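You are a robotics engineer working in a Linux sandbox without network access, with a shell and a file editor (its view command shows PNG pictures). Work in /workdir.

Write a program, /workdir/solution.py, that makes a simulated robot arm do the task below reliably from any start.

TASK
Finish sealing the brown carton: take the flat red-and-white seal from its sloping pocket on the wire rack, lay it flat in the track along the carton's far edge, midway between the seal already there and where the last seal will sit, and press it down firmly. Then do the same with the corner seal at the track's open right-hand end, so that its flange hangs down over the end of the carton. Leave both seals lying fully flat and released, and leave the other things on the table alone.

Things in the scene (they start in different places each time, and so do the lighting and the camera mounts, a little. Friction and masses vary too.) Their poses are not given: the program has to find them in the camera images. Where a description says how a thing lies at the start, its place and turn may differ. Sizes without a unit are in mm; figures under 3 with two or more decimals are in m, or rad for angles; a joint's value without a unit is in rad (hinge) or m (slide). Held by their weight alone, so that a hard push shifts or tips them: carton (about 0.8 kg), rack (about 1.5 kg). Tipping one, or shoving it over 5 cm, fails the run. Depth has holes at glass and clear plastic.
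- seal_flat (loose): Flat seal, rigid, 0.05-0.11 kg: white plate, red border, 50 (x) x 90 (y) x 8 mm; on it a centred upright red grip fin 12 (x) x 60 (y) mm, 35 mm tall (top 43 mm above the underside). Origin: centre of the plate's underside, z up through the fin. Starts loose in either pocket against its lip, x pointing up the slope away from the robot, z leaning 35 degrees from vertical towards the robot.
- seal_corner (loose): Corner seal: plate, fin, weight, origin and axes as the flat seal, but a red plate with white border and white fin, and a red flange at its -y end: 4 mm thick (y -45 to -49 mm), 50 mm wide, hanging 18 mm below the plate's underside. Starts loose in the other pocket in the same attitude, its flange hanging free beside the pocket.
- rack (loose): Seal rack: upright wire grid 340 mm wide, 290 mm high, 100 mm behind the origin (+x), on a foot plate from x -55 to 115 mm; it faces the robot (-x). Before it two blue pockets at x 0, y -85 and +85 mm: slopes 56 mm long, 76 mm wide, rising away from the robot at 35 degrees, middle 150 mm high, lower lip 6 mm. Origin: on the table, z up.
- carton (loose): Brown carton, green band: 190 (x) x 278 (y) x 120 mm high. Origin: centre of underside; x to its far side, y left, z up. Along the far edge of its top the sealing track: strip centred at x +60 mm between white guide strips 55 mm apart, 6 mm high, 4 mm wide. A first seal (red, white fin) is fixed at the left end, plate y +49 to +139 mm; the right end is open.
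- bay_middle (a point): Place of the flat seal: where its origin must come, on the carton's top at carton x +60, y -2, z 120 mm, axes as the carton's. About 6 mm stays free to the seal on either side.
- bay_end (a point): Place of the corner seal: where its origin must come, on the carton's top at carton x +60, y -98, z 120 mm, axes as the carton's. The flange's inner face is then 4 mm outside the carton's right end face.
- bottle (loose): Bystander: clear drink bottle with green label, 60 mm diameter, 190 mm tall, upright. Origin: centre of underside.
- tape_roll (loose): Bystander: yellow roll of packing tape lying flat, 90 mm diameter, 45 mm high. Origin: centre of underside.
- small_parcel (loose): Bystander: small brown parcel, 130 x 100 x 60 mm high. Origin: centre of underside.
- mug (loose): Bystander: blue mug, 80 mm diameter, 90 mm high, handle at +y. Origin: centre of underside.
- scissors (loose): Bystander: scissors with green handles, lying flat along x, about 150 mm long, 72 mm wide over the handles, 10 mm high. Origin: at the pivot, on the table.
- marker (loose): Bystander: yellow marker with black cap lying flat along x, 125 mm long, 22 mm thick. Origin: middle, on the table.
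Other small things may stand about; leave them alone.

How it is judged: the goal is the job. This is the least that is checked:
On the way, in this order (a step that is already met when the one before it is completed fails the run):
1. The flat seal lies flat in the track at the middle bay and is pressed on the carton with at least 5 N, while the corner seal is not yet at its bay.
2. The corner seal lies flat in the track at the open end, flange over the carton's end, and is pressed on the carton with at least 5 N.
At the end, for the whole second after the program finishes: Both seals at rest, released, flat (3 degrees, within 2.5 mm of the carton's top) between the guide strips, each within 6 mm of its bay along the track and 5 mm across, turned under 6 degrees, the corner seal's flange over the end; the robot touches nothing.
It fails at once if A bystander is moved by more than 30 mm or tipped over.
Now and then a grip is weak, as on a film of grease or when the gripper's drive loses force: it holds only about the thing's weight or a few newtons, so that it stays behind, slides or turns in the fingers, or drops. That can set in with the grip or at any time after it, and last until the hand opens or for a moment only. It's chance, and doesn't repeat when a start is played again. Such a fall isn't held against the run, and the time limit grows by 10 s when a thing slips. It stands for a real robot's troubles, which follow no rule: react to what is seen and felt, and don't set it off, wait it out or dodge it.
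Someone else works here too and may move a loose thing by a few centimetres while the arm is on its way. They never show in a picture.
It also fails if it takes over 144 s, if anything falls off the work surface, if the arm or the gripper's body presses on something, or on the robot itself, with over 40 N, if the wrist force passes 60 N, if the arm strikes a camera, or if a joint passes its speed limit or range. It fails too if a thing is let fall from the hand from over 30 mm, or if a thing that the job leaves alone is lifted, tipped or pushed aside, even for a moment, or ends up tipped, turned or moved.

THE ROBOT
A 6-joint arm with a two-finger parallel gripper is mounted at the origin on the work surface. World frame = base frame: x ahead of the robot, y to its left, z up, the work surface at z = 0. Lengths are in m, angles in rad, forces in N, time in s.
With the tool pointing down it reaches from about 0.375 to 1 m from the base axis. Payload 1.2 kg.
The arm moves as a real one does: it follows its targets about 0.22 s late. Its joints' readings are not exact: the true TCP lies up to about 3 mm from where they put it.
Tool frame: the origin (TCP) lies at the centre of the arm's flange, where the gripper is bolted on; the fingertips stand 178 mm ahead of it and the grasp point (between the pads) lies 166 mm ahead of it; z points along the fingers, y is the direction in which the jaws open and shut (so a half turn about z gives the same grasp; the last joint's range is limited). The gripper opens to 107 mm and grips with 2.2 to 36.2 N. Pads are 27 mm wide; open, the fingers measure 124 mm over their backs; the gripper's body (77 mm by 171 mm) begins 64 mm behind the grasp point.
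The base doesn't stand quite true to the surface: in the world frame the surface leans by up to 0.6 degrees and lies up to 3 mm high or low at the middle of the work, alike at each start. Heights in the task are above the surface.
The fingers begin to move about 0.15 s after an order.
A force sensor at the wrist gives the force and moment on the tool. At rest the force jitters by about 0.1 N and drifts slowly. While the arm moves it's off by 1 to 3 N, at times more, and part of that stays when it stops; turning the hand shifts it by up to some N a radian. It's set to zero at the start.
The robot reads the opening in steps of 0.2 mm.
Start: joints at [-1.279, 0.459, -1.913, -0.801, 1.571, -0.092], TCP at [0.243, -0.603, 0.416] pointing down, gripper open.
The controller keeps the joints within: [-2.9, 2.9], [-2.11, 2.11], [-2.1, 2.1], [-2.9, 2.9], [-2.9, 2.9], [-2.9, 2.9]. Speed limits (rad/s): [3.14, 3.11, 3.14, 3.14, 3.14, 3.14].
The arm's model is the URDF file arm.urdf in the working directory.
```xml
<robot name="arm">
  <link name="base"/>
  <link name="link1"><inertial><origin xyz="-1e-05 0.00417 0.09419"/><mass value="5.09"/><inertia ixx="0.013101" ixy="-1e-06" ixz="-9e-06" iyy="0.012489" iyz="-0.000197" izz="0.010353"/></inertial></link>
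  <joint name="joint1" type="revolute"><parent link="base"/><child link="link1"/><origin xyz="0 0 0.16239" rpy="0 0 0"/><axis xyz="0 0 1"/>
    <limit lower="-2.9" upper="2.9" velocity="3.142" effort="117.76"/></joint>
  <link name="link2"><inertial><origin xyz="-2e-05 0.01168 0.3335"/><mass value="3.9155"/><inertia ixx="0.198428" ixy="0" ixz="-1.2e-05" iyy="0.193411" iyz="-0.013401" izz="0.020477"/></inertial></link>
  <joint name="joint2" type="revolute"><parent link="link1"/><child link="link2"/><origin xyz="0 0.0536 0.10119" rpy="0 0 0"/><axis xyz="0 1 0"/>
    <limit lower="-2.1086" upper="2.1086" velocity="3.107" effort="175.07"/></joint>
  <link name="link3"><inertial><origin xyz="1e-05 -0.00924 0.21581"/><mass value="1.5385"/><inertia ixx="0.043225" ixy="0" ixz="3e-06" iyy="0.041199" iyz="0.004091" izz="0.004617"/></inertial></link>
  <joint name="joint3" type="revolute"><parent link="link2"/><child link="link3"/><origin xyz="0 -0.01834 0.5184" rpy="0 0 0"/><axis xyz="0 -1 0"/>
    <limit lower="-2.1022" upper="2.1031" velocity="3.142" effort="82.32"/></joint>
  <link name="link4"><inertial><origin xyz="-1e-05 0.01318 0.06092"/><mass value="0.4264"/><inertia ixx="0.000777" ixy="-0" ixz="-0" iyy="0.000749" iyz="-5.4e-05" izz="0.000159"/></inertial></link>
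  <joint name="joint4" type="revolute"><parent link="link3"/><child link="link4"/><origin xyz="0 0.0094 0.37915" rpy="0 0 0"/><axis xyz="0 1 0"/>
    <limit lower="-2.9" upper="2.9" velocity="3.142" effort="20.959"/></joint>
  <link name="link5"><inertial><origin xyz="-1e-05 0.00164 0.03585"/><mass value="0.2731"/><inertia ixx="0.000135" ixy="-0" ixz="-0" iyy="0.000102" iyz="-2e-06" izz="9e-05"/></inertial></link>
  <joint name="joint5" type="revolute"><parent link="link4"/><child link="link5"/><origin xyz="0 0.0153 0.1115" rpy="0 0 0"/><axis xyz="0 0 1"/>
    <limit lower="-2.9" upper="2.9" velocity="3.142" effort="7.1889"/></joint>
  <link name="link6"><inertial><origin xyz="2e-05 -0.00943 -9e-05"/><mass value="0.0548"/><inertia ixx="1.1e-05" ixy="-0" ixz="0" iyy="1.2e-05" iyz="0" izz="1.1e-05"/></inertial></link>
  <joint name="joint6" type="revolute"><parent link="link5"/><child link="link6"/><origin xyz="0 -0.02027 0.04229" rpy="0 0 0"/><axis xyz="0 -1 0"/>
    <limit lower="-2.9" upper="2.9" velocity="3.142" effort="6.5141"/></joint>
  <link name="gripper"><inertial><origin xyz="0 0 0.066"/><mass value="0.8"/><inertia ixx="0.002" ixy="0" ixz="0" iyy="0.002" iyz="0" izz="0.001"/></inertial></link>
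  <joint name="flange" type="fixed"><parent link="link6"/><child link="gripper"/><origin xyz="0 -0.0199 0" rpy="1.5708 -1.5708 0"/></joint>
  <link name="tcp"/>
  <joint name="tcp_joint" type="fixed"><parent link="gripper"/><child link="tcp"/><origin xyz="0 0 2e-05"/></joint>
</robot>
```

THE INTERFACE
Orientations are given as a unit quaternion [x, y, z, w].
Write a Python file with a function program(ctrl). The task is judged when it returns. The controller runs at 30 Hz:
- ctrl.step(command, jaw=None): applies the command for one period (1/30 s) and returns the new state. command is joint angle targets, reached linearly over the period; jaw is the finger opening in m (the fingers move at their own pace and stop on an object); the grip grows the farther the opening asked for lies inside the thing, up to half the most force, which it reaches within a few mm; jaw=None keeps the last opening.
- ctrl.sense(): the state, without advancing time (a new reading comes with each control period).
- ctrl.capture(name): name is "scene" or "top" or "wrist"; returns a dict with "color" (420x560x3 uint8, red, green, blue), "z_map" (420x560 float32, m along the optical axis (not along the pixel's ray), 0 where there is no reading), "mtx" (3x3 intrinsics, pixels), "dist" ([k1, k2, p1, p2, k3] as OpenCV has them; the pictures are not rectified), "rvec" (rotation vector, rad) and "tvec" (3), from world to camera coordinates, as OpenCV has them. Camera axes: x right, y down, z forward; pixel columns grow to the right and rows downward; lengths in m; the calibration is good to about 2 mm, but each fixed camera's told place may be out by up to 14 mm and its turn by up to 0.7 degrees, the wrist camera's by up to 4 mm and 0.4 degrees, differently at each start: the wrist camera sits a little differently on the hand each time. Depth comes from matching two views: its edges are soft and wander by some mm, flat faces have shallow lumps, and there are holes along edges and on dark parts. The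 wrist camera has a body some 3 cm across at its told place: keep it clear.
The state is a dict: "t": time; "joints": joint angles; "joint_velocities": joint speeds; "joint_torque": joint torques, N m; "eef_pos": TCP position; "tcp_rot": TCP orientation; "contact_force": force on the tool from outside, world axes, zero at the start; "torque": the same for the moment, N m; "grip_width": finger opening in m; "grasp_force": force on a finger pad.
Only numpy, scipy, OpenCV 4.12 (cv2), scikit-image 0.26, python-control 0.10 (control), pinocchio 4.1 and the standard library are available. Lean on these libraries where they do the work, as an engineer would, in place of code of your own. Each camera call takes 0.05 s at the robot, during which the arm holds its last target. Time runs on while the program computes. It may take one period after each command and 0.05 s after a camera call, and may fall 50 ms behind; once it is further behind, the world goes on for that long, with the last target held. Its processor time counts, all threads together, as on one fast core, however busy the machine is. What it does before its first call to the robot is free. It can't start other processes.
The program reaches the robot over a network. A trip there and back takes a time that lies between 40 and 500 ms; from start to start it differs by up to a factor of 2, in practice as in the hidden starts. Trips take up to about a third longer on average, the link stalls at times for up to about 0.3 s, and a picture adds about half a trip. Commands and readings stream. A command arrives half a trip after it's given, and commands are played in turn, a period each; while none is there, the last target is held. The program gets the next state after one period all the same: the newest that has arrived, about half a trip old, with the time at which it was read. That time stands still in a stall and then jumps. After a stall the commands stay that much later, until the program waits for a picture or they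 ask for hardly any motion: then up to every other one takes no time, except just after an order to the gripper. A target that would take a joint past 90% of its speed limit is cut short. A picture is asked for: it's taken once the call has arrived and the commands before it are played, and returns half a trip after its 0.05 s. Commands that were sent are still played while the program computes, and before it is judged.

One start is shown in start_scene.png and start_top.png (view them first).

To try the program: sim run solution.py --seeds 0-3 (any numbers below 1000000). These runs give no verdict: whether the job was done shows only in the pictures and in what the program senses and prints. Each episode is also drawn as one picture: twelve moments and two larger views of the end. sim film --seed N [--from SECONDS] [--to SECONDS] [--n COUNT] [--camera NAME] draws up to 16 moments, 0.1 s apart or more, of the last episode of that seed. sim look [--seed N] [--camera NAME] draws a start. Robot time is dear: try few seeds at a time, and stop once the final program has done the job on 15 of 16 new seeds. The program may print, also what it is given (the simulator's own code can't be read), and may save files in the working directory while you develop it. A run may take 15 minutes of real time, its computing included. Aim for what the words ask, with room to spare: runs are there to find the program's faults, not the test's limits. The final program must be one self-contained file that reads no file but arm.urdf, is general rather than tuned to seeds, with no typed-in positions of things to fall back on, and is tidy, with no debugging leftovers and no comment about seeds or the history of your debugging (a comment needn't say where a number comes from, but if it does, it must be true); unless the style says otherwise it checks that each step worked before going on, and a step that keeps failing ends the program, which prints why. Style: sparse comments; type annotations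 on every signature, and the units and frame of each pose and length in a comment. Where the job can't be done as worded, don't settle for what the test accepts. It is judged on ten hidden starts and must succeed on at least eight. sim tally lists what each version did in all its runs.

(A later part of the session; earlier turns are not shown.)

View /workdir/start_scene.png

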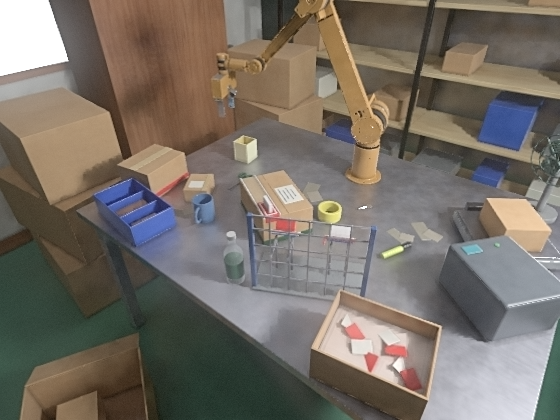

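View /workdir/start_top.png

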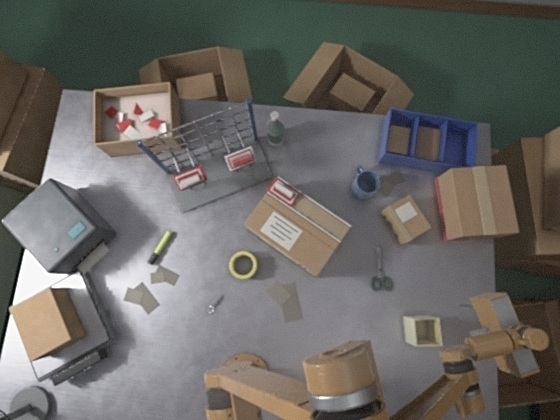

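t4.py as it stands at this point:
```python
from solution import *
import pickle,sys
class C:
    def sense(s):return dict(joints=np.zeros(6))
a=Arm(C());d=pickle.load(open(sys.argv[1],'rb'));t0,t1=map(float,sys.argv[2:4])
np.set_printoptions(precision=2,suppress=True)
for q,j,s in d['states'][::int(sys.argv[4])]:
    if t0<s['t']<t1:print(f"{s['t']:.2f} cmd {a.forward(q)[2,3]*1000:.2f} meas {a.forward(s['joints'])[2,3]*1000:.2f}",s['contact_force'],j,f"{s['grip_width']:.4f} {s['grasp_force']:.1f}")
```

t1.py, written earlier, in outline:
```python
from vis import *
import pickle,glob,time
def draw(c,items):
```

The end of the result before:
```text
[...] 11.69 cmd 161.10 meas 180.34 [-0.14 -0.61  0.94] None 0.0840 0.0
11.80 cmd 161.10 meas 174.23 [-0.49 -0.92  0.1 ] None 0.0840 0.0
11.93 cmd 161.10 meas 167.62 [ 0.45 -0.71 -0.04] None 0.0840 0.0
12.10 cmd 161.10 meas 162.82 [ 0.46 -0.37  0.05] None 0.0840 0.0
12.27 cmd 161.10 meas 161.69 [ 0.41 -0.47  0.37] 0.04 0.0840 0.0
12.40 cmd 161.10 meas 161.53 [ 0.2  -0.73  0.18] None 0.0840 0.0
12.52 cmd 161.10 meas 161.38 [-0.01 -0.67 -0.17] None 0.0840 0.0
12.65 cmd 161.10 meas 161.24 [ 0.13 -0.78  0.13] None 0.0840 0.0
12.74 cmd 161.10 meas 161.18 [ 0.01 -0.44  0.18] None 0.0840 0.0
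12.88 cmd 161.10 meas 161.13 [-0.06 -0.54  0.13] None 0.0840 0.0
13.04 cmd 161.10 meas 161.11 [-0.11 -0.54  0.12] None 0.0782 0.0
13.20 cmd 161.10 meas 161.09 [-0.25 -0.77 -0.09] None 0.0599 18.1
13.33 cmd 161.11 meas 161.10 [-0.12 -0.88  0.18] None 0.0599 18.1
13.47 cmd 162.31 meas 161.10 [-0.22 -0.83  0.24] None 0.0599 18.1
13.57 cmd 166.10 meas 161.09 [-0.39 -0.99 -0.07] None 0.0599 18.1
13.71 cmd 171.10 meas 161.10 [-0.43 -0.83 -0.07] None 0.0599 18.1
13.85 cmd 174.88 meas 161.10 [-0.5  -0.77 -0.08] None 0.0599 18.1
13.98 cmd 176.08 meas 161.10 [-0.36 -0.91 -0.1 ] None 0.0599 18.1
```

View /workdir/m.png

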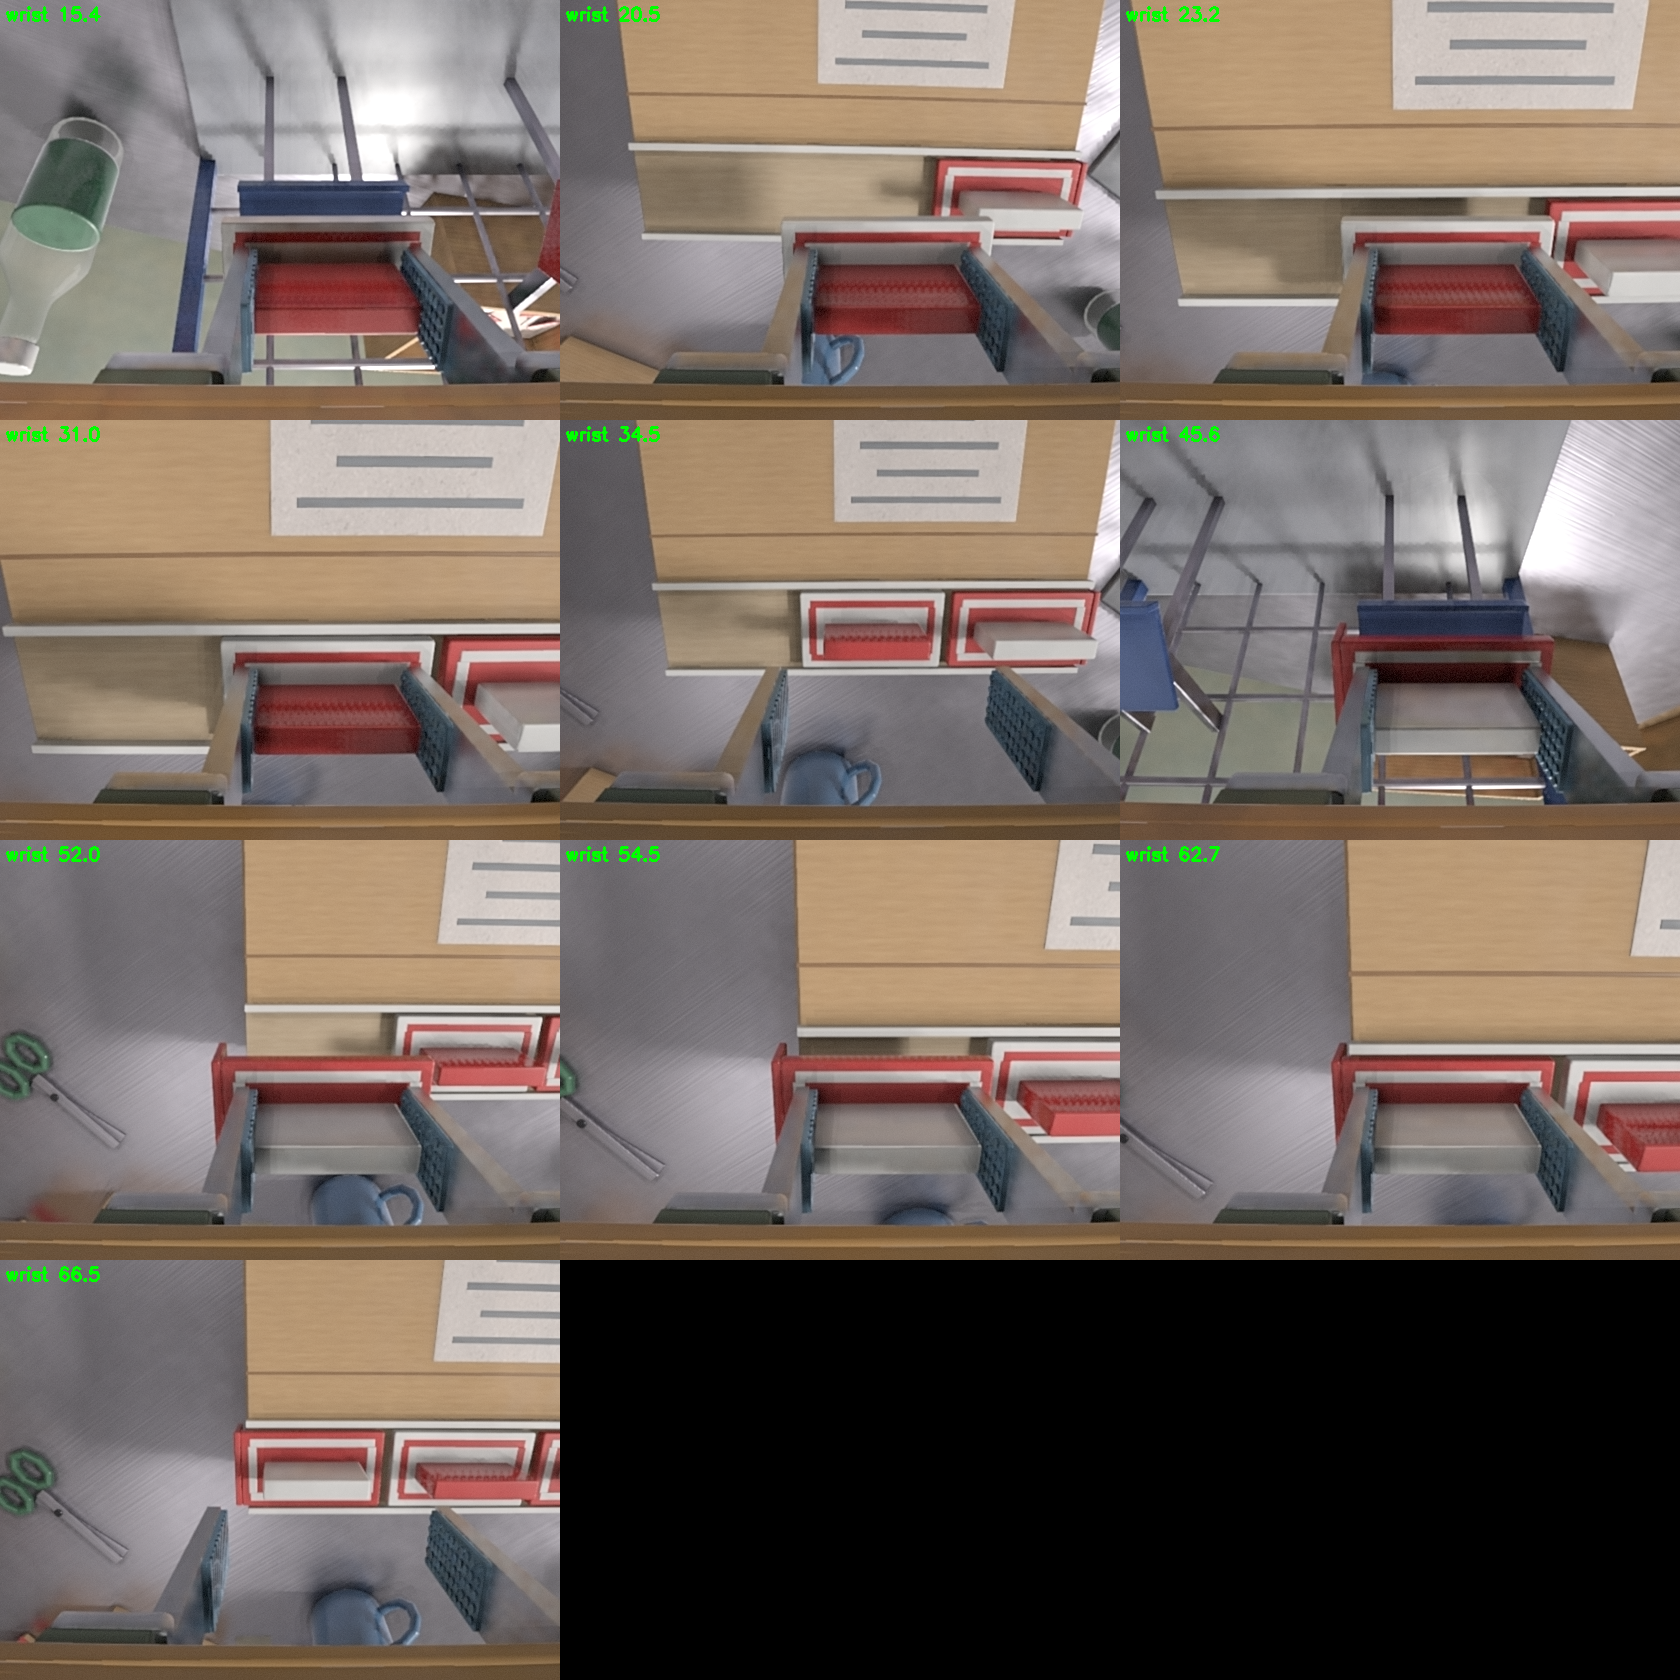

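```bash
cd /workdir; sim run dev.py --seeds 6-13 > o.txt; grep -vE "locate|drawn|seen 0.000" o.txt
```

```text
seed 6: ran (35.66 s, 0.39 s of it while the program computed)
  peaks (forces smoothed over 0.04 s; joint_speed as a share of its limit): {'wrist_N': 10.01, 'joint_speed': 0.5}
  printed:
    4.6 lean 11 0.25
    12.4 shut 0.059926 18.093085885047913
    13.5 in hand change [-0.2  1.2 -0.2] [ 0.1 -0.3  0.2] 18.091952204704285 0.059926
    19.8 in hand change [-0.3 -0.6  0.5] [ 0.1 -0.1 -0. ] 18.092183768749237 0.059926
    19.8 hover error [-3.6  9.4 57.1] [ 0.7 -0.3  1.7]
    22.1 in hand change [0.5 0.6 0. ] [ 0.  -0.1  0. ] 18.092287480831146 0.059926
    22.1 hover error [ 0.7  0.3 -0. ] [ 0.  -0.   0.1]
    29.4 stopped at -0.0014333333333333316
    30.8 force [-2.09597163  2.17459969 10.51435852]
    30.8 in hand change [-0.1 -0.1  1.5] [ 0.1  0.1 -0.1] 18.085461258888245 0.059926
    30.8 seat error [-0.2  0.3 -0.1] [ 0.1  0.4 -0.2]
    33.3 final error [-0.1 -0.1 -0. ] [-0.1  0.5 -0.5]
    Traceback (most recent call last):
      File "/workdir/dev.py", line 660, in program
        try: _program(r)
             ~~~~~~~~^^^
      File "/workdir/dev.py", line 644, in program
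        Job(ctrl).run()
        ~~~~~~~~~~~~~^^
      File "/workdir/dev.py", line 639, in run
        self.place(seal, self.pick(seal))
                         ~~~~~~~~~^^^^^^
      File "/workdir/dev.py", line 569, in pick
        grip = self.choose_grip(seal)
      File "/workdir/dev.py", line 551, in choose_grip
        hands = [backed(seal.pose @ grip, 0.04), raised(seal.pose @ grip, 0.02), raised(bay @ grip, HOVER_HEIGHT)]
                        ~~~~~~~~~~^~~~~~
    ValueError: matmul: Input operand 0 does not have enough dimensions (has 0, gufunc core with signature (n?,k),(k,m?)->(n?,m?) requires 1)
    
    /workdir/data/r_10541.pkl
seed 7: ran (61.15 s, 0.57 s of it while the program computed)
  peaks (forces smoothed over 0.04 s; joint_speed as a share of its limit): {'wrist_N': 10.22, 'joint_speed': 0.5}
  printed:
    5.3 lean -1 0.15
    12.6 shut 0.059926 18.097308576107025
    13.8 in hand change [-0.4 -1.1 -0.1] [0.1 0.2 0.1] 18.09878021478653 0.059926
    20.0 in hand change [0.1 0.2 0.3] [ 0.  -0.1 -0. ] 18.098766803741455 0.059926
    20.0 hover error [-2.   7.3 58.1] [ 0.7 -0.1  1.6]
    22.2 in hand change [ 0.1 -0.2  0.1] [-0.3  0.1 -0.1] 18.098606765270233 0.059926
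    22.2 hover error [ 0.4 -0.3 -0. ] [-0.4  0.  -0.2]
    29.3 stopped at -0.0011999999999999982
    30.6 force [ 1.03433879  1.11212243 10.11862708]
    30.6 in hand change [ 0.  -0.   1.4] [ 0.3 -0.1  0.1] 18.113174736499786 0.059926
    30.6 seat error [ 0.3  0.1 -0. ] [ 0.3 -0.   0.1]
    32.9 final error [ 0.2  0.1 -0.1] [0.1 0.3 0. ]
    32.9 lean 3 0.15
    41.2 shut 0.059926 18.087632060050964
    42.4 in hand change [-0.6 -1.1 -0.1] [-0.2  0.6 -0. ] 18.089178800582886 0.059926
    48.0 in hand change [-0.   0.4  0.3] [-0.  -0.   0.1] 18.088892698287964 0.059926
    48.0 hover error [ 0.2  0.1 56.2] [-0.2  0.   0.1]
    50.2 in hand change [ 0.2 -0.4  0.2] [ 0.   0.1 -0.1] 18.088864982128143 0.059926
    50.2 hover error [ 1.1 -0.5 -0.3] [0.1 0.5 0. ]
    58.1 stopped at -0.0017999999999999984
    59.4 force [ 1.63001456 -0.70334709 10.3341206 ]
    59.4 in hand change [-0.1  0.   1.3] [-0.2  0.2 -0.1] 18.07558536529541 0.059926
    Traceback (most recent call last):
      File "/workdir/dev.py", line 660, in program
        try: _program(r)
             ~~~~~~~~^^^
      File "/workdir/dev.py", line 644, in program
        Job(ctrl).run()
        ~~~~~~~~~~~~~^^
      File "/workdir/dev.py", line 639, in run
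        self.place(seal, self.pick(seal))
        ~~~~~~~~~~^^^^^^^^^^^^^^^^^^^^^^^
      File "/workdir/dev.py", line 626, in place
    ValueError: matmul: Input operand 0 does not have enough dimensions (has 0, gufunc core with signature (n?,k),(k,m?)->(n?,m?) requires 1)
    
    /workdir/data/r_13119.pkl
seed 8: ran (70.03 s, 0.64 s of it while the program computed)
  peaks (forces smoothed over 0.04 s; joint_speed as a share of its limit): {'wrist_N': 12.77, 'joint_speed': 0.5}; upsets: ['carton was moved 16 mm at 20.7 s']
  printed:
    4.7 lean 3 0.25
    12.4 shut 0.059926 18.088189959526062
    13.6 in hand change [-0.3 -1.3 -0.1] [ 0.2 -0.  -0.1] 18.09945434331894 0.059926
    18.6 in hand change [0.1 0.5 0.3] [-0.1 -0.2  0. ] 18.09943377971649 0.059926
    18.6 hover error [ 8.4  3.  58.4] [ 0.3 -0.5  1.2]
    20.9 in hand change [ 0.2 -0.5  0. ] [0.1 0.  0. ] 18.09947043657303 0.059926
    20.9 hover error [ -2.9 -15.9  -0.3] [0.1 0.2 0. ]
    22.8 in hand change [-0.1 -0.2 -0.2] [ 0.1  0.  -0. ] 18.09949368238449 0.059926
    22.8 hover error [ 0.2 -0.3 -0.2] [ 0.1  0.1 -0. ]
    36.7 stopped at -0.00786666666666663
    38.0 force [-0.08838886  0.44470177 10.45560898]
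    38.0 in hand change [-0.   0.3  7.9] [-0.  -0.2 -0.1] 21.796078607876552 0.059926
    38.0 seat error [ 0.2  0.6 -0.1] [-0.1 -0.2 -0.1]
    40.3 final error [ 0.5  5.5 -0.1] [ 0.2 -0.4  0. ]
    40.3 lean 3 0.25
    44.5 seen 0.001872097722652413 0.008824844703005102
    49.6 shut 0.059926 18.08997631072998
    50.8 in hand change [-0.5 -1.3 -0.1] [-0.1  0.1  0.1] 18.08827668428421 0.059926
    57.2 in hand change [0.  0.4 0.2] [-0.1  0.1  0. ] 18.088285624980927 0.059926
    57.2 hover error [-1.1  0.3 56. ] [-0.2  0.2 -0. ]
    59.4 in hand change [ 0.1 -0.3  0.3] [0.1 0.1 0. ] 18.088147044181824 0.059926
    59.4 hover error [ 0.5 -0.6 -0.3] [ 0.3  0.4 -0.1]
    66.9 stopped at -0.001566666666666665
    68.3 force [ 1.79606497 -1.32672961 10.34251666]
    68.3 in hand change [-0.   0.1  1. ] [ 0.1  0.3 -0.1] 18.066456019878387 0.059926
    Traceback (most recent call last):
      File "/workdir/dev.py", line 660, in program
        try: _program(r)
             ~~~~~~~~^^^
      File "/workdir/dev.py", line 644, in program
        Job(ctrl).run()
        ~~~~~~~~~~~~~^^
      File "/workdir/dev.py", line 639, in run
        self.place(seal, self.pick(seal))
        ~~~~~~~~~~^^^^^^^^^^^^^^^^^^^^^^^
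      File "/workdir/dev.py", line 626, in place
    ValueError: matmul: Input operand 0 does not have enough dimensions (has 0, gufunc core with signature (n?,k),(k,m?)->(n?,m?) requires 1)
    
    /workdir/data/r_11861.pkl
seed 9: ran (25.12 s, 0.31 s of it while the program computed)
  peaks (forces smoothed over 0.04 s; joint_speed as a share of its limit): {'wrist_N': 14.92, 'joint_speed': 0.5}; upsets: ['carton was moved 22 mm at 22.1 s']
  printed:
    4.7 lean 11 0.25
    12.3 shut 0.059926 18.099338114261627
    13.5 in hand change [ 0.1  1.5 -0.2] [ 0.2 -0.4  0.1] 18.09982806444168 0.059926
    19.9 in hand change [-0.  -0.1  0.7] [-0.   0.1  0. ] 18.09987634420395 0.059926
    19.9 hover error [14.8 17.1 60.3] [ 0.4 -0.6  1.3]
    22.3 in hand change [-5.1  1.9  2.2] [ 2.5 14.5 -5.9] 18.390890715581918 0.060756
    22.3 hover error [ 8.3 19.3  2.2] [ 2.4 14.6 -5.9]
    Stopped: the hand bumped into something
    /workdir/data/r_5378.pkl
seed 10: ran (62.68 s, 0.52 s of it while the program computed)
  peaks (forces smoothed over 0.04 s; joint_speed as a share of its limit): {'wrist_N': 10.91, 'joint_speed': 0.5}
  printed:
    4.8 lean 3 0.25
    7.5 seen 0.0017329050665605798 0.004273778673115123
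    12.5 shut 0.059926 18.098573684692383
    13.7 in hand change [-0.2 -2.7 -0.1] [ 0.1 -0.2  0.1] 18.096074759960175 0.059926
    20.3 in hand change [0.1 0.3 0.2] [-0.   0.  -0.1] 18.096014857292175 0.059926
    20.3 hover error [10.2  4.6 60.7] [ 0.8 -0.1  0.5]
    22.6 in hand change [ 0.2 -0.2  0.1] [-0.1 -0.1  0. ] 18.096338510513306 0.059926
    22.6 hover error [ 0.5 -0.5  0.1] [-0.1 -0.1  0.1]
    30.3 stopped at -0.0014999999999999983
    31.6 force [ 0.09697681  2.12213088 11.21887404]
    31.6 in hand change [-0.1  0.   1.4] [-0.1 -0.1 -0. ] 18.086106777191162 0.059926
    31.6 seat error [ 0.2  0.1 -0.2] [-0. -0. -0.]
    33.9 final error [-0.  -0.1  0.1] [ 0.1 -0.  -0. ]
    33.9 lean 3 0.25
    42.8 shut 0.059926 18.100203573703766
    43.9 in hand change [-0.2 -2.5 -0.2] [-0.2 -0.1 -0.1] 18.099644780158997 0.059926
    49.9 in hand change [-0.2  0.4  0.2] [0.2 0.2 0.1] 18.09958130121231 0.059926
    49.9 hover error [-1.1 -0.7 56.6] [0.1 0.2 0. ]
    52.1 in hand change [ 0.2 -0.4  0.5] [-0.1  0.2 -0.1] 18.099627792835236 0.059926
    52.1 hover error [ 0.9 -1.  -0. ] [-0.2  0.7 -0.1]
    59.5 stopped at -0.0014999999999999983
    61.0 force [ 2.40823188 -1.15530826 11.31702707]
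    61.0 in hand change [-0.1  0.1  0.9] [0.1 0.2 0.1] 18.098208010196686 0.059926
    Traceback (most recent call last):
      File "/workdir/dev.py", line 660, in program
        try: _program(r)
             ~~~~~~~~^^^
      File "/workdir/dev.py", line 644, in program
        Job(ctrl).run()
        ~~~~~~~~~~~~~^^
      File "/workdir/dev.py", line 639, in run
        self.place(seal, self.pick(seal))
        ~~~~~~~~~~^^^^^^^^^^^^^^^^^^^^^^^
      File "/workdir/dev.py", line 626, in place
    ValueError: matmul: Input operand 0 does not have enough dimensions (has 0, gufunc core with signature (n?,k),(k,m?)->(n?,m?) requires 1)
    
    /workdir/data/r_10664.pkl
seed 11: ran (59.84 s, 0.52 s of it while the program computed)
  peaks (forces smoothed over 0.04 s; joint_speed as a share of its limit): {'wrist_N': 10.89, 'joint_speed': 0.5}
  printed:
    4.3 lean 3 0.25
    6.7 seen 0.0015818205063669415 0.02072254705567534
    11.3 shut 0.059926 18.08857172727585
    12.5 in hand change [-0.1  1.  -0.2] [-0.  -0.3 -0. ] 18.082239031791687 0.059926
    18.5 in hand change [0.  0.3 0.3] [-0.1 -0.2 -0. ] 18.08238923549652 0.059926
    18.5 hover error [-3.   5.6 59.3] [ 0.3 -0.3 -0.2]
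    20.8 in hand change [ 0.2 -0.2  0.2] [ 0.1  0.  -0. ] 18.082494735717773 0.059926
    20.8 hover error [ 0.3 -0.   0.2] [ 0.1 -0.1 -0. ]
    27.3 stopped at -0.0008666666666666648
    28.5 force [-0.34523557  0.09936179 10.81710734]
    28.5 in hand change [-0.2  0.   1. ] [ 0.1 -0.1  0.1] 18.082830905914307 0.059926
    28.5 seat error [0.1 0.4 0. ] [0.1 0.  0.1]
    30.8 final error [0.  0.2 0.2] [ 0.1 -0.3  0.3]
    30.8 lean -5 0.25
    34.1 seen 0.0011679400758598459 0.008666369990203636
    38.7 shut 0.059926 18.08636248111725
    40.0 in hand change [-2.5  1.5 -0.7] [ 0.4  2.9 -0.2] 18.10006409883499 0.059926
    45.5 in hand change [-0.1  0.3  0.2] [-0.   0.1  0.1] 18.099889755249023 0.059926
    45.5 hover error [-1.   0.2 56.1] [-0.   0.1  0. ]
    47.7 in hand change [ 0.2 -0.3  0.3] [ 0.1  0.  -0.1] 18.099872767925262 0.059926
    47.7 hover error [ 0.4 -0.4  0.3] [ 0.1  0.1 -0.1]
    54.3 stopped at -0.0008666666666666648
    55.5 force [ 1.5984166  -2.32291137 11.2010209 ]
    55.5 in hand change [-0.1  0.1  1. ] [0.1 0.  0. ] 18.102454841136932 0.059926
    55.5 seat error [ 0.1  0.  -0.2] [0.2 0.2 0. ]
    57.7 final error [0.2 0.3 0.3] [ 0.  -0.6  0.1]
    /workdir/data/r_10464.pkl
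seed 12: ran (63.49 s, 0.53 s of it while the program computed)
  peaks (forces smoothed over 0.04 s; joint_speed as a share of its limit): {'wrist_N': 10.08, 'joint_speed': 0.5}
  printed:
    5.0 lean 3 0.25
    7.3 seen 0.0016575604354206544 0.008546947085237363
    12.0 shut 0.059926 18.09846729040146
    13.2 in hand change [-0.  -0.4 -0.2] [ 0.2 -0.4  0. ] 18.09628665447235 0.059926
    19.6 in hand change [0.1 0.1 0.3] [-0.2 -0.1  0. ] 18.096207082271576 0.059926
    19.6 hover error [ 0.8  3.7 55.5] [ 0.6 -0.4 -0.4]
    21.8 in hand change [ 0.2 -0.2  0.2] [0. 0. 0.] 18.096276819705963 0.059926
    21.8 hover error [ 0.3 -0.6  0.2] [-0.1  0.  -0. ]
    28.6 stopped at -0.0010333333333333314
    30.0 force [-0.30900993  1.97829717 10.48652337]
    30.0 in hand change [-0.1  0.1  1.2] [-0.  -0.2  0. ] 18.085427284240723 0.059926
    30.0 seat error [0.1 0.3 0. ] [-0.  -0.2  0. ]
    32.3 final error [-0.   0.1  0.1] [ 0.  -0.1  0. ]
    32.3 lean 3 0.25
    40.8 shut 0.059926 18.0997171998024
    42.0 in hand change [-0.1 -0.5 -0.1] [ 0.1 -0.1 -0.1] 18.098466396331787 0.059926
    48.1 in hand change [0.1 0.5 0.1] [-0.3 -0.1 -0.1] 18.098951876163483 0.059926
    48.1 hover error [-1.5 -0.6 56.7] [-0.3 -0.2 -0.2]
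    50.4 in hand change [ 0.1 -0.3  0.2] [0.2 0.1 0.1] 18.098765015602112 0.059926
    50.4 hover error [ 0.6 -0.8 -0.2] [0.2 0.6 0.1]
    57.7 stopped at -0.001566666666666665
    59.0 force [-0.13190787 -0.21927947 10.82518475]
    59.0 in hand change [-0.  -0.   1.3] [ 0.1 -0.1 -0. ] 18.10680091381073 0.059926
    59.0 seat error [ 0.1 -0.2 -0.3] [ 0.1 -0.1 -0.1]
    61.3 final error [-0.1  0.1  0.4] [ 0.1 -0.5  0.2]
    /workdir/data/r_8545.pkl
seed 13: ran (72.15 s, 0.57 s of it while the program computed)
  peaks (forces smoothed over 0.04 s; joint_speed as a share of its limit): {'wrist_N': 10.66, 'joint_speed': 0.5}; upsets: ['carton was moved 32 mm at 20.7 s']
  printed:
    4.8 lean 11 0.25
    13.3 shut 0.059926 18.08813989162445
    14.6 in hand change [0. 2. 0.] [-0.2 -0.5  0. ] 18.081706166267395 0.059926
    21.8 in hand change [0.2 0.1 0.3] [ 0.  -0.1 -0.2] 18.081724047660828 0.059926
    21.8 hover error [ 1.6 43.8 57.9] [ 0.4 -0.6  1.6]
    24.5 in hand change [0.1 0.2 0.3] [-0.1  0.2 -0. ] 18.081794679164886 0.059926
    24.5 hover error [-0.3 -0.  -0. ] [-0.1  0.2 -0. ]
    32.5 stopped at -0.001566666666666665
    34.0 force [ 0.11145289  1.71843004 11.02040849]
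    34.0 in hand change [-0.1 -0.3  1.7] [0. 0. 0.] 18.126094043254852 0.059926
    34.0 seat error [-0.  -0.1  0.1] [ 0.  -0.1  0. ]
    36.5 final error [-0.1 -0.3  0. ] [-0.   0.3 -0.3]
    36.5 lean 5 0.15
    46.9 shut 0.059926 18.09332013130188
    48.0 in hand change [-0.2  2.1 -0.1] [0.  0.2 0.1] 18.089530169963837 0.059926
    54.9 in hand change [0.1 0.2 0.3] [ 0.1 -0.2  0.1] 18.089619576931 0.059926
    54.9 hover error [-1.3  0.1 55.8] [ 0.1 -0.   0. ]
    57.5 in hand change [ 0.1 -0.2  0.2] [-0.1 -0.  -0. ] 18.08948189020157 0.059926
    57.5 hover error [ 0.1 -0.3  0.2] [ 0.  -0.1  0. ]
    65.4 stopped at -0.0016333333333333317
    66.9 force [-1.8069334   1.1326252  11.14395825]
    66.9 in hand change [-0.1  0.1  1.7] [ 0.2  0.1 -0. ] 18.06493878364563 0.059926
    66.9 seat error [-0.1  0.  -0.3] [ 0.1  0.4 -0.1]
    69.5 final error [ 0.   0.2 -0.1] [-0.  -0.2 -0.2]
    /workdir/data/r_6635.pkl
8 run
```

```bash
cd /workdir; sim film --seed 9 --from 20.8 --to 23 --n 12 --camera wrist; python3 t4.py data/r_5378.pkl 20.5 25 3; grep -A6 "^seed 6: ran" o.txt; grep -B4 Traceback o.txt | grep locate; grep -A2 "in hand change.* 1\.[0-9]\]" o.txt | grep locate
```

```text
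picture: /workdir/pics/part_0_9.png
20.72 cmd 226.67 meas 226.87 [-0.76 -0.44 -0.88] None 0.0599 18.1
20.82 cmd 225.38 meas 226.82 [-0.82 -0.43 -1.13] None 0.0599 18.1
20.99 cmd 221.84 meas 226.79 [-0.65 -0.6  -0.99] None 0.0599 18.1
21.06 cmd 215.83 meas 226.78 [-0.73 -0.39 -1.18] None 0.0599 18.1
21.15 cmd 207.75 meas 226.78 [-0.81 -0.28 -1.1 ] None 0.0599 18.1
21.30 cmd 198.41 meas 226.78 [-0.75 -0.24 -0.95] None 0.0599 18.1
21.40 cmd 188.89 meas 226.78 [-0.85 -0.56 -0.86] None 0.0599 18.1
21.46 cmd 180.28 meas 226.55 [-0.9  -0.41 -0.8 ] None 0.0599 18.1
21.56 cmd 173.50 meas 224.48 [-0.88 -0.41 -1.37] None 0.0599 18.1
21.68 cmd 169.14 meas 219.09 [-0.64 -0.22 -0.99] None 0.0599 18.1
21.79 cmd 167.17 meas 212.25 [-0.56 -0.11 -0.86] None 0.0599 18.1
21.89 cmd 166.84 meas 205.41 [ 0.01 -0.06 -0.56] None 0.0599 18.1
21.98 cmd 166.84 meas 198.33 [-0.85 -0.32 -0.86] None 0.0599 18.1
22.08 cmd 166.84 meas 190.26 [-0.84 -0.34 -0.99] None 0.0599 18.1
22.13 cmd 166.84 meas 186.15 [-0.33 -0.89  0.76] None 0.0599 18.1
22.23 cmd 166.84 meas 181.21 [ 3.51 -1.67 13.34] None 0.0603 18.3
23.17 cmd 166.84 meas 166.50 [-0.67 -0.51 -1.01] None 0.0609 17.9
23.28 cmd 166.67 meas 166.49 [-0.7  -0.58 -0.73] None 0.0609 17.9
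23.38 cmd 166.50 meas 166.50 [-0.59 -0.47 -1.02] None 0.0609 17.9
seed 6: ran (35.66 s, 0.39 s of it while the program computed)
  peaks (forces smoothed over 0.04 s; joint_speed as a share of its limit): {'wrist_N': 10.01, 'joint_speed': 0.5}
  printed:
       locate 196 38 88 [60 63]
       locate 175 81 83 [73  9]
    4.6 lean 11 0.25
       locate 193 18 101 [59 59]
       locate 350 16 22 [169 169]
       locate 203 19 103 [58 58]
       locate 177 11 59 [40 40]
       locate 97 1 0 [20 20]
       locate 184 7 58 [40 40]
       locate 97 1 0 [24 24]
       locate 186 5 57 [40 40]
       locate 96 1 0 [29 29]
       locate 203 5 12 [81 81]
       locate 238 2 12 [108 108]
       locate 97 1 0 [20 20]
       locate 222 1 13 [104 104]
       locate 217 4 12 [136 136]
       locate 96 0 0 [67 67]
       locate 202 7 12 [136 136]
       locate 95 0 0 [61 61]
```

View /workdir/pics/part_0_9.png

```bash
cd /workdir; cp solution.py vis.py; cat > t5.py <<'E'
from t1 import *
ims=[]
L=pickle.load(open('data/r_10541.pkl','rb'))['log'];C,S=survey(View(L[0]));v=View(L[1])
def fit(sh,v,g):
    return refine(sh,v,search(sh,v,np.array(g),NUDGE,3000))
ims.append(draw(L[1],[(sh,fit(sh,v,S)) for sh in(F,K)]))
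r=v.red.astype(np.uint8)*255;ims.append(cv2.resize(np.dstack([r]*3),None,fx=1.5,fy=1.5))
for n in('13119','10664'):
    L=pickle.load(open(f'data/r_{n}.pkl','rb'))['log'];C,S=survey(View(L[0]));C=locate(CARTON,View(L[-2]),[C],NUDGE)
    ims.append(draw(L[-1],[(CARTON,refine(CARTON,View(L[-1]),C))]))
cv2.imwrite('m.png',np.vstack([np.hstack(ims[:2]),np.hstack(ims[2:])]))
E
python3 t5.py
```

View /workdir/m.png

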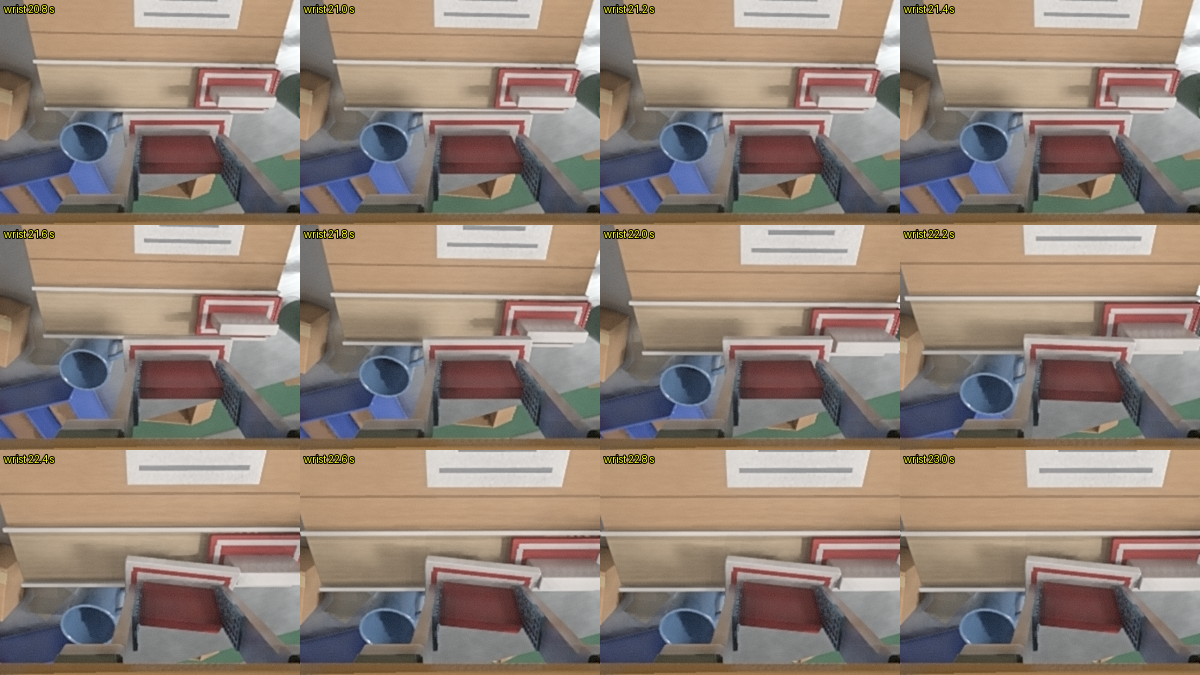

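```text
432 504 543
Traceback (most recent call last):
  File "/workdir/t5.py", line 10, in <module>
    ims.append(draw(L[-1],[(CARTON,refine(CARTON,View(L[-1]),C))]))
                                   ~~~~~~^^^^^^^^^^^^^^^^^^^^^^
  File "/workdir/vis.py", line 265, in refine
    local = inv(view.camera) @ start
            ~~~~~~~~~~~~~~~~~^~~~~~~
ValueError: matmul: Input operand 1 does not have enough dimensions (has 0, gufunc core with signature (n?,k),(k,m?)->(n?,m?) requires 1)
```

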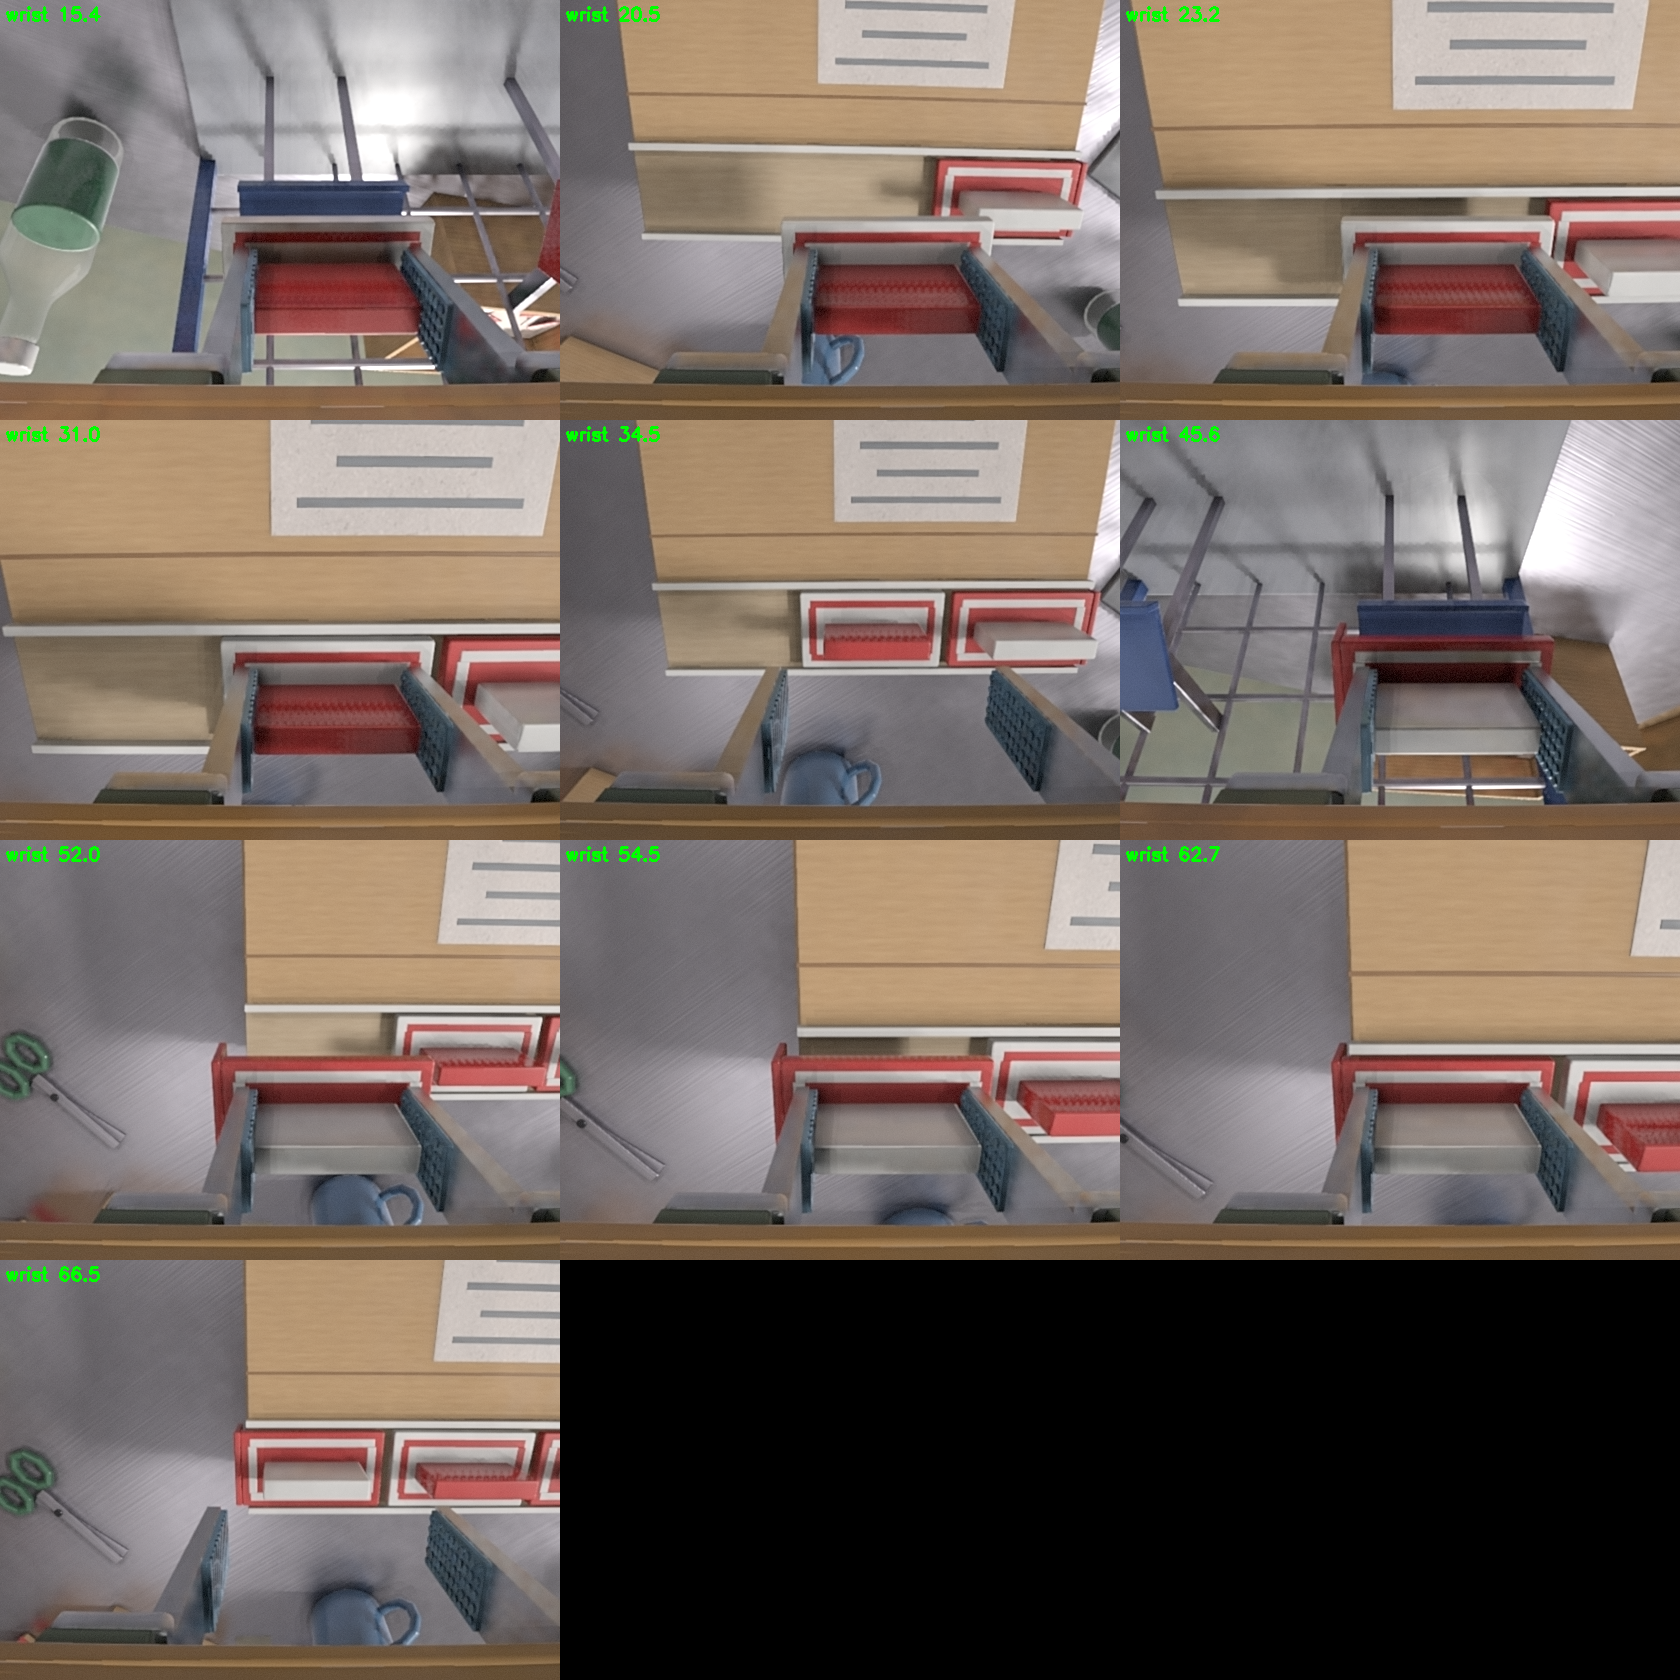

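```bash
cd /workdir; sed -i 's/View(L\[-2\]),\[C\]/View(L[-3]),[C]/' t5.py; python3 t5.py
```

View /workdir/m.png

```text
432 504 543
```

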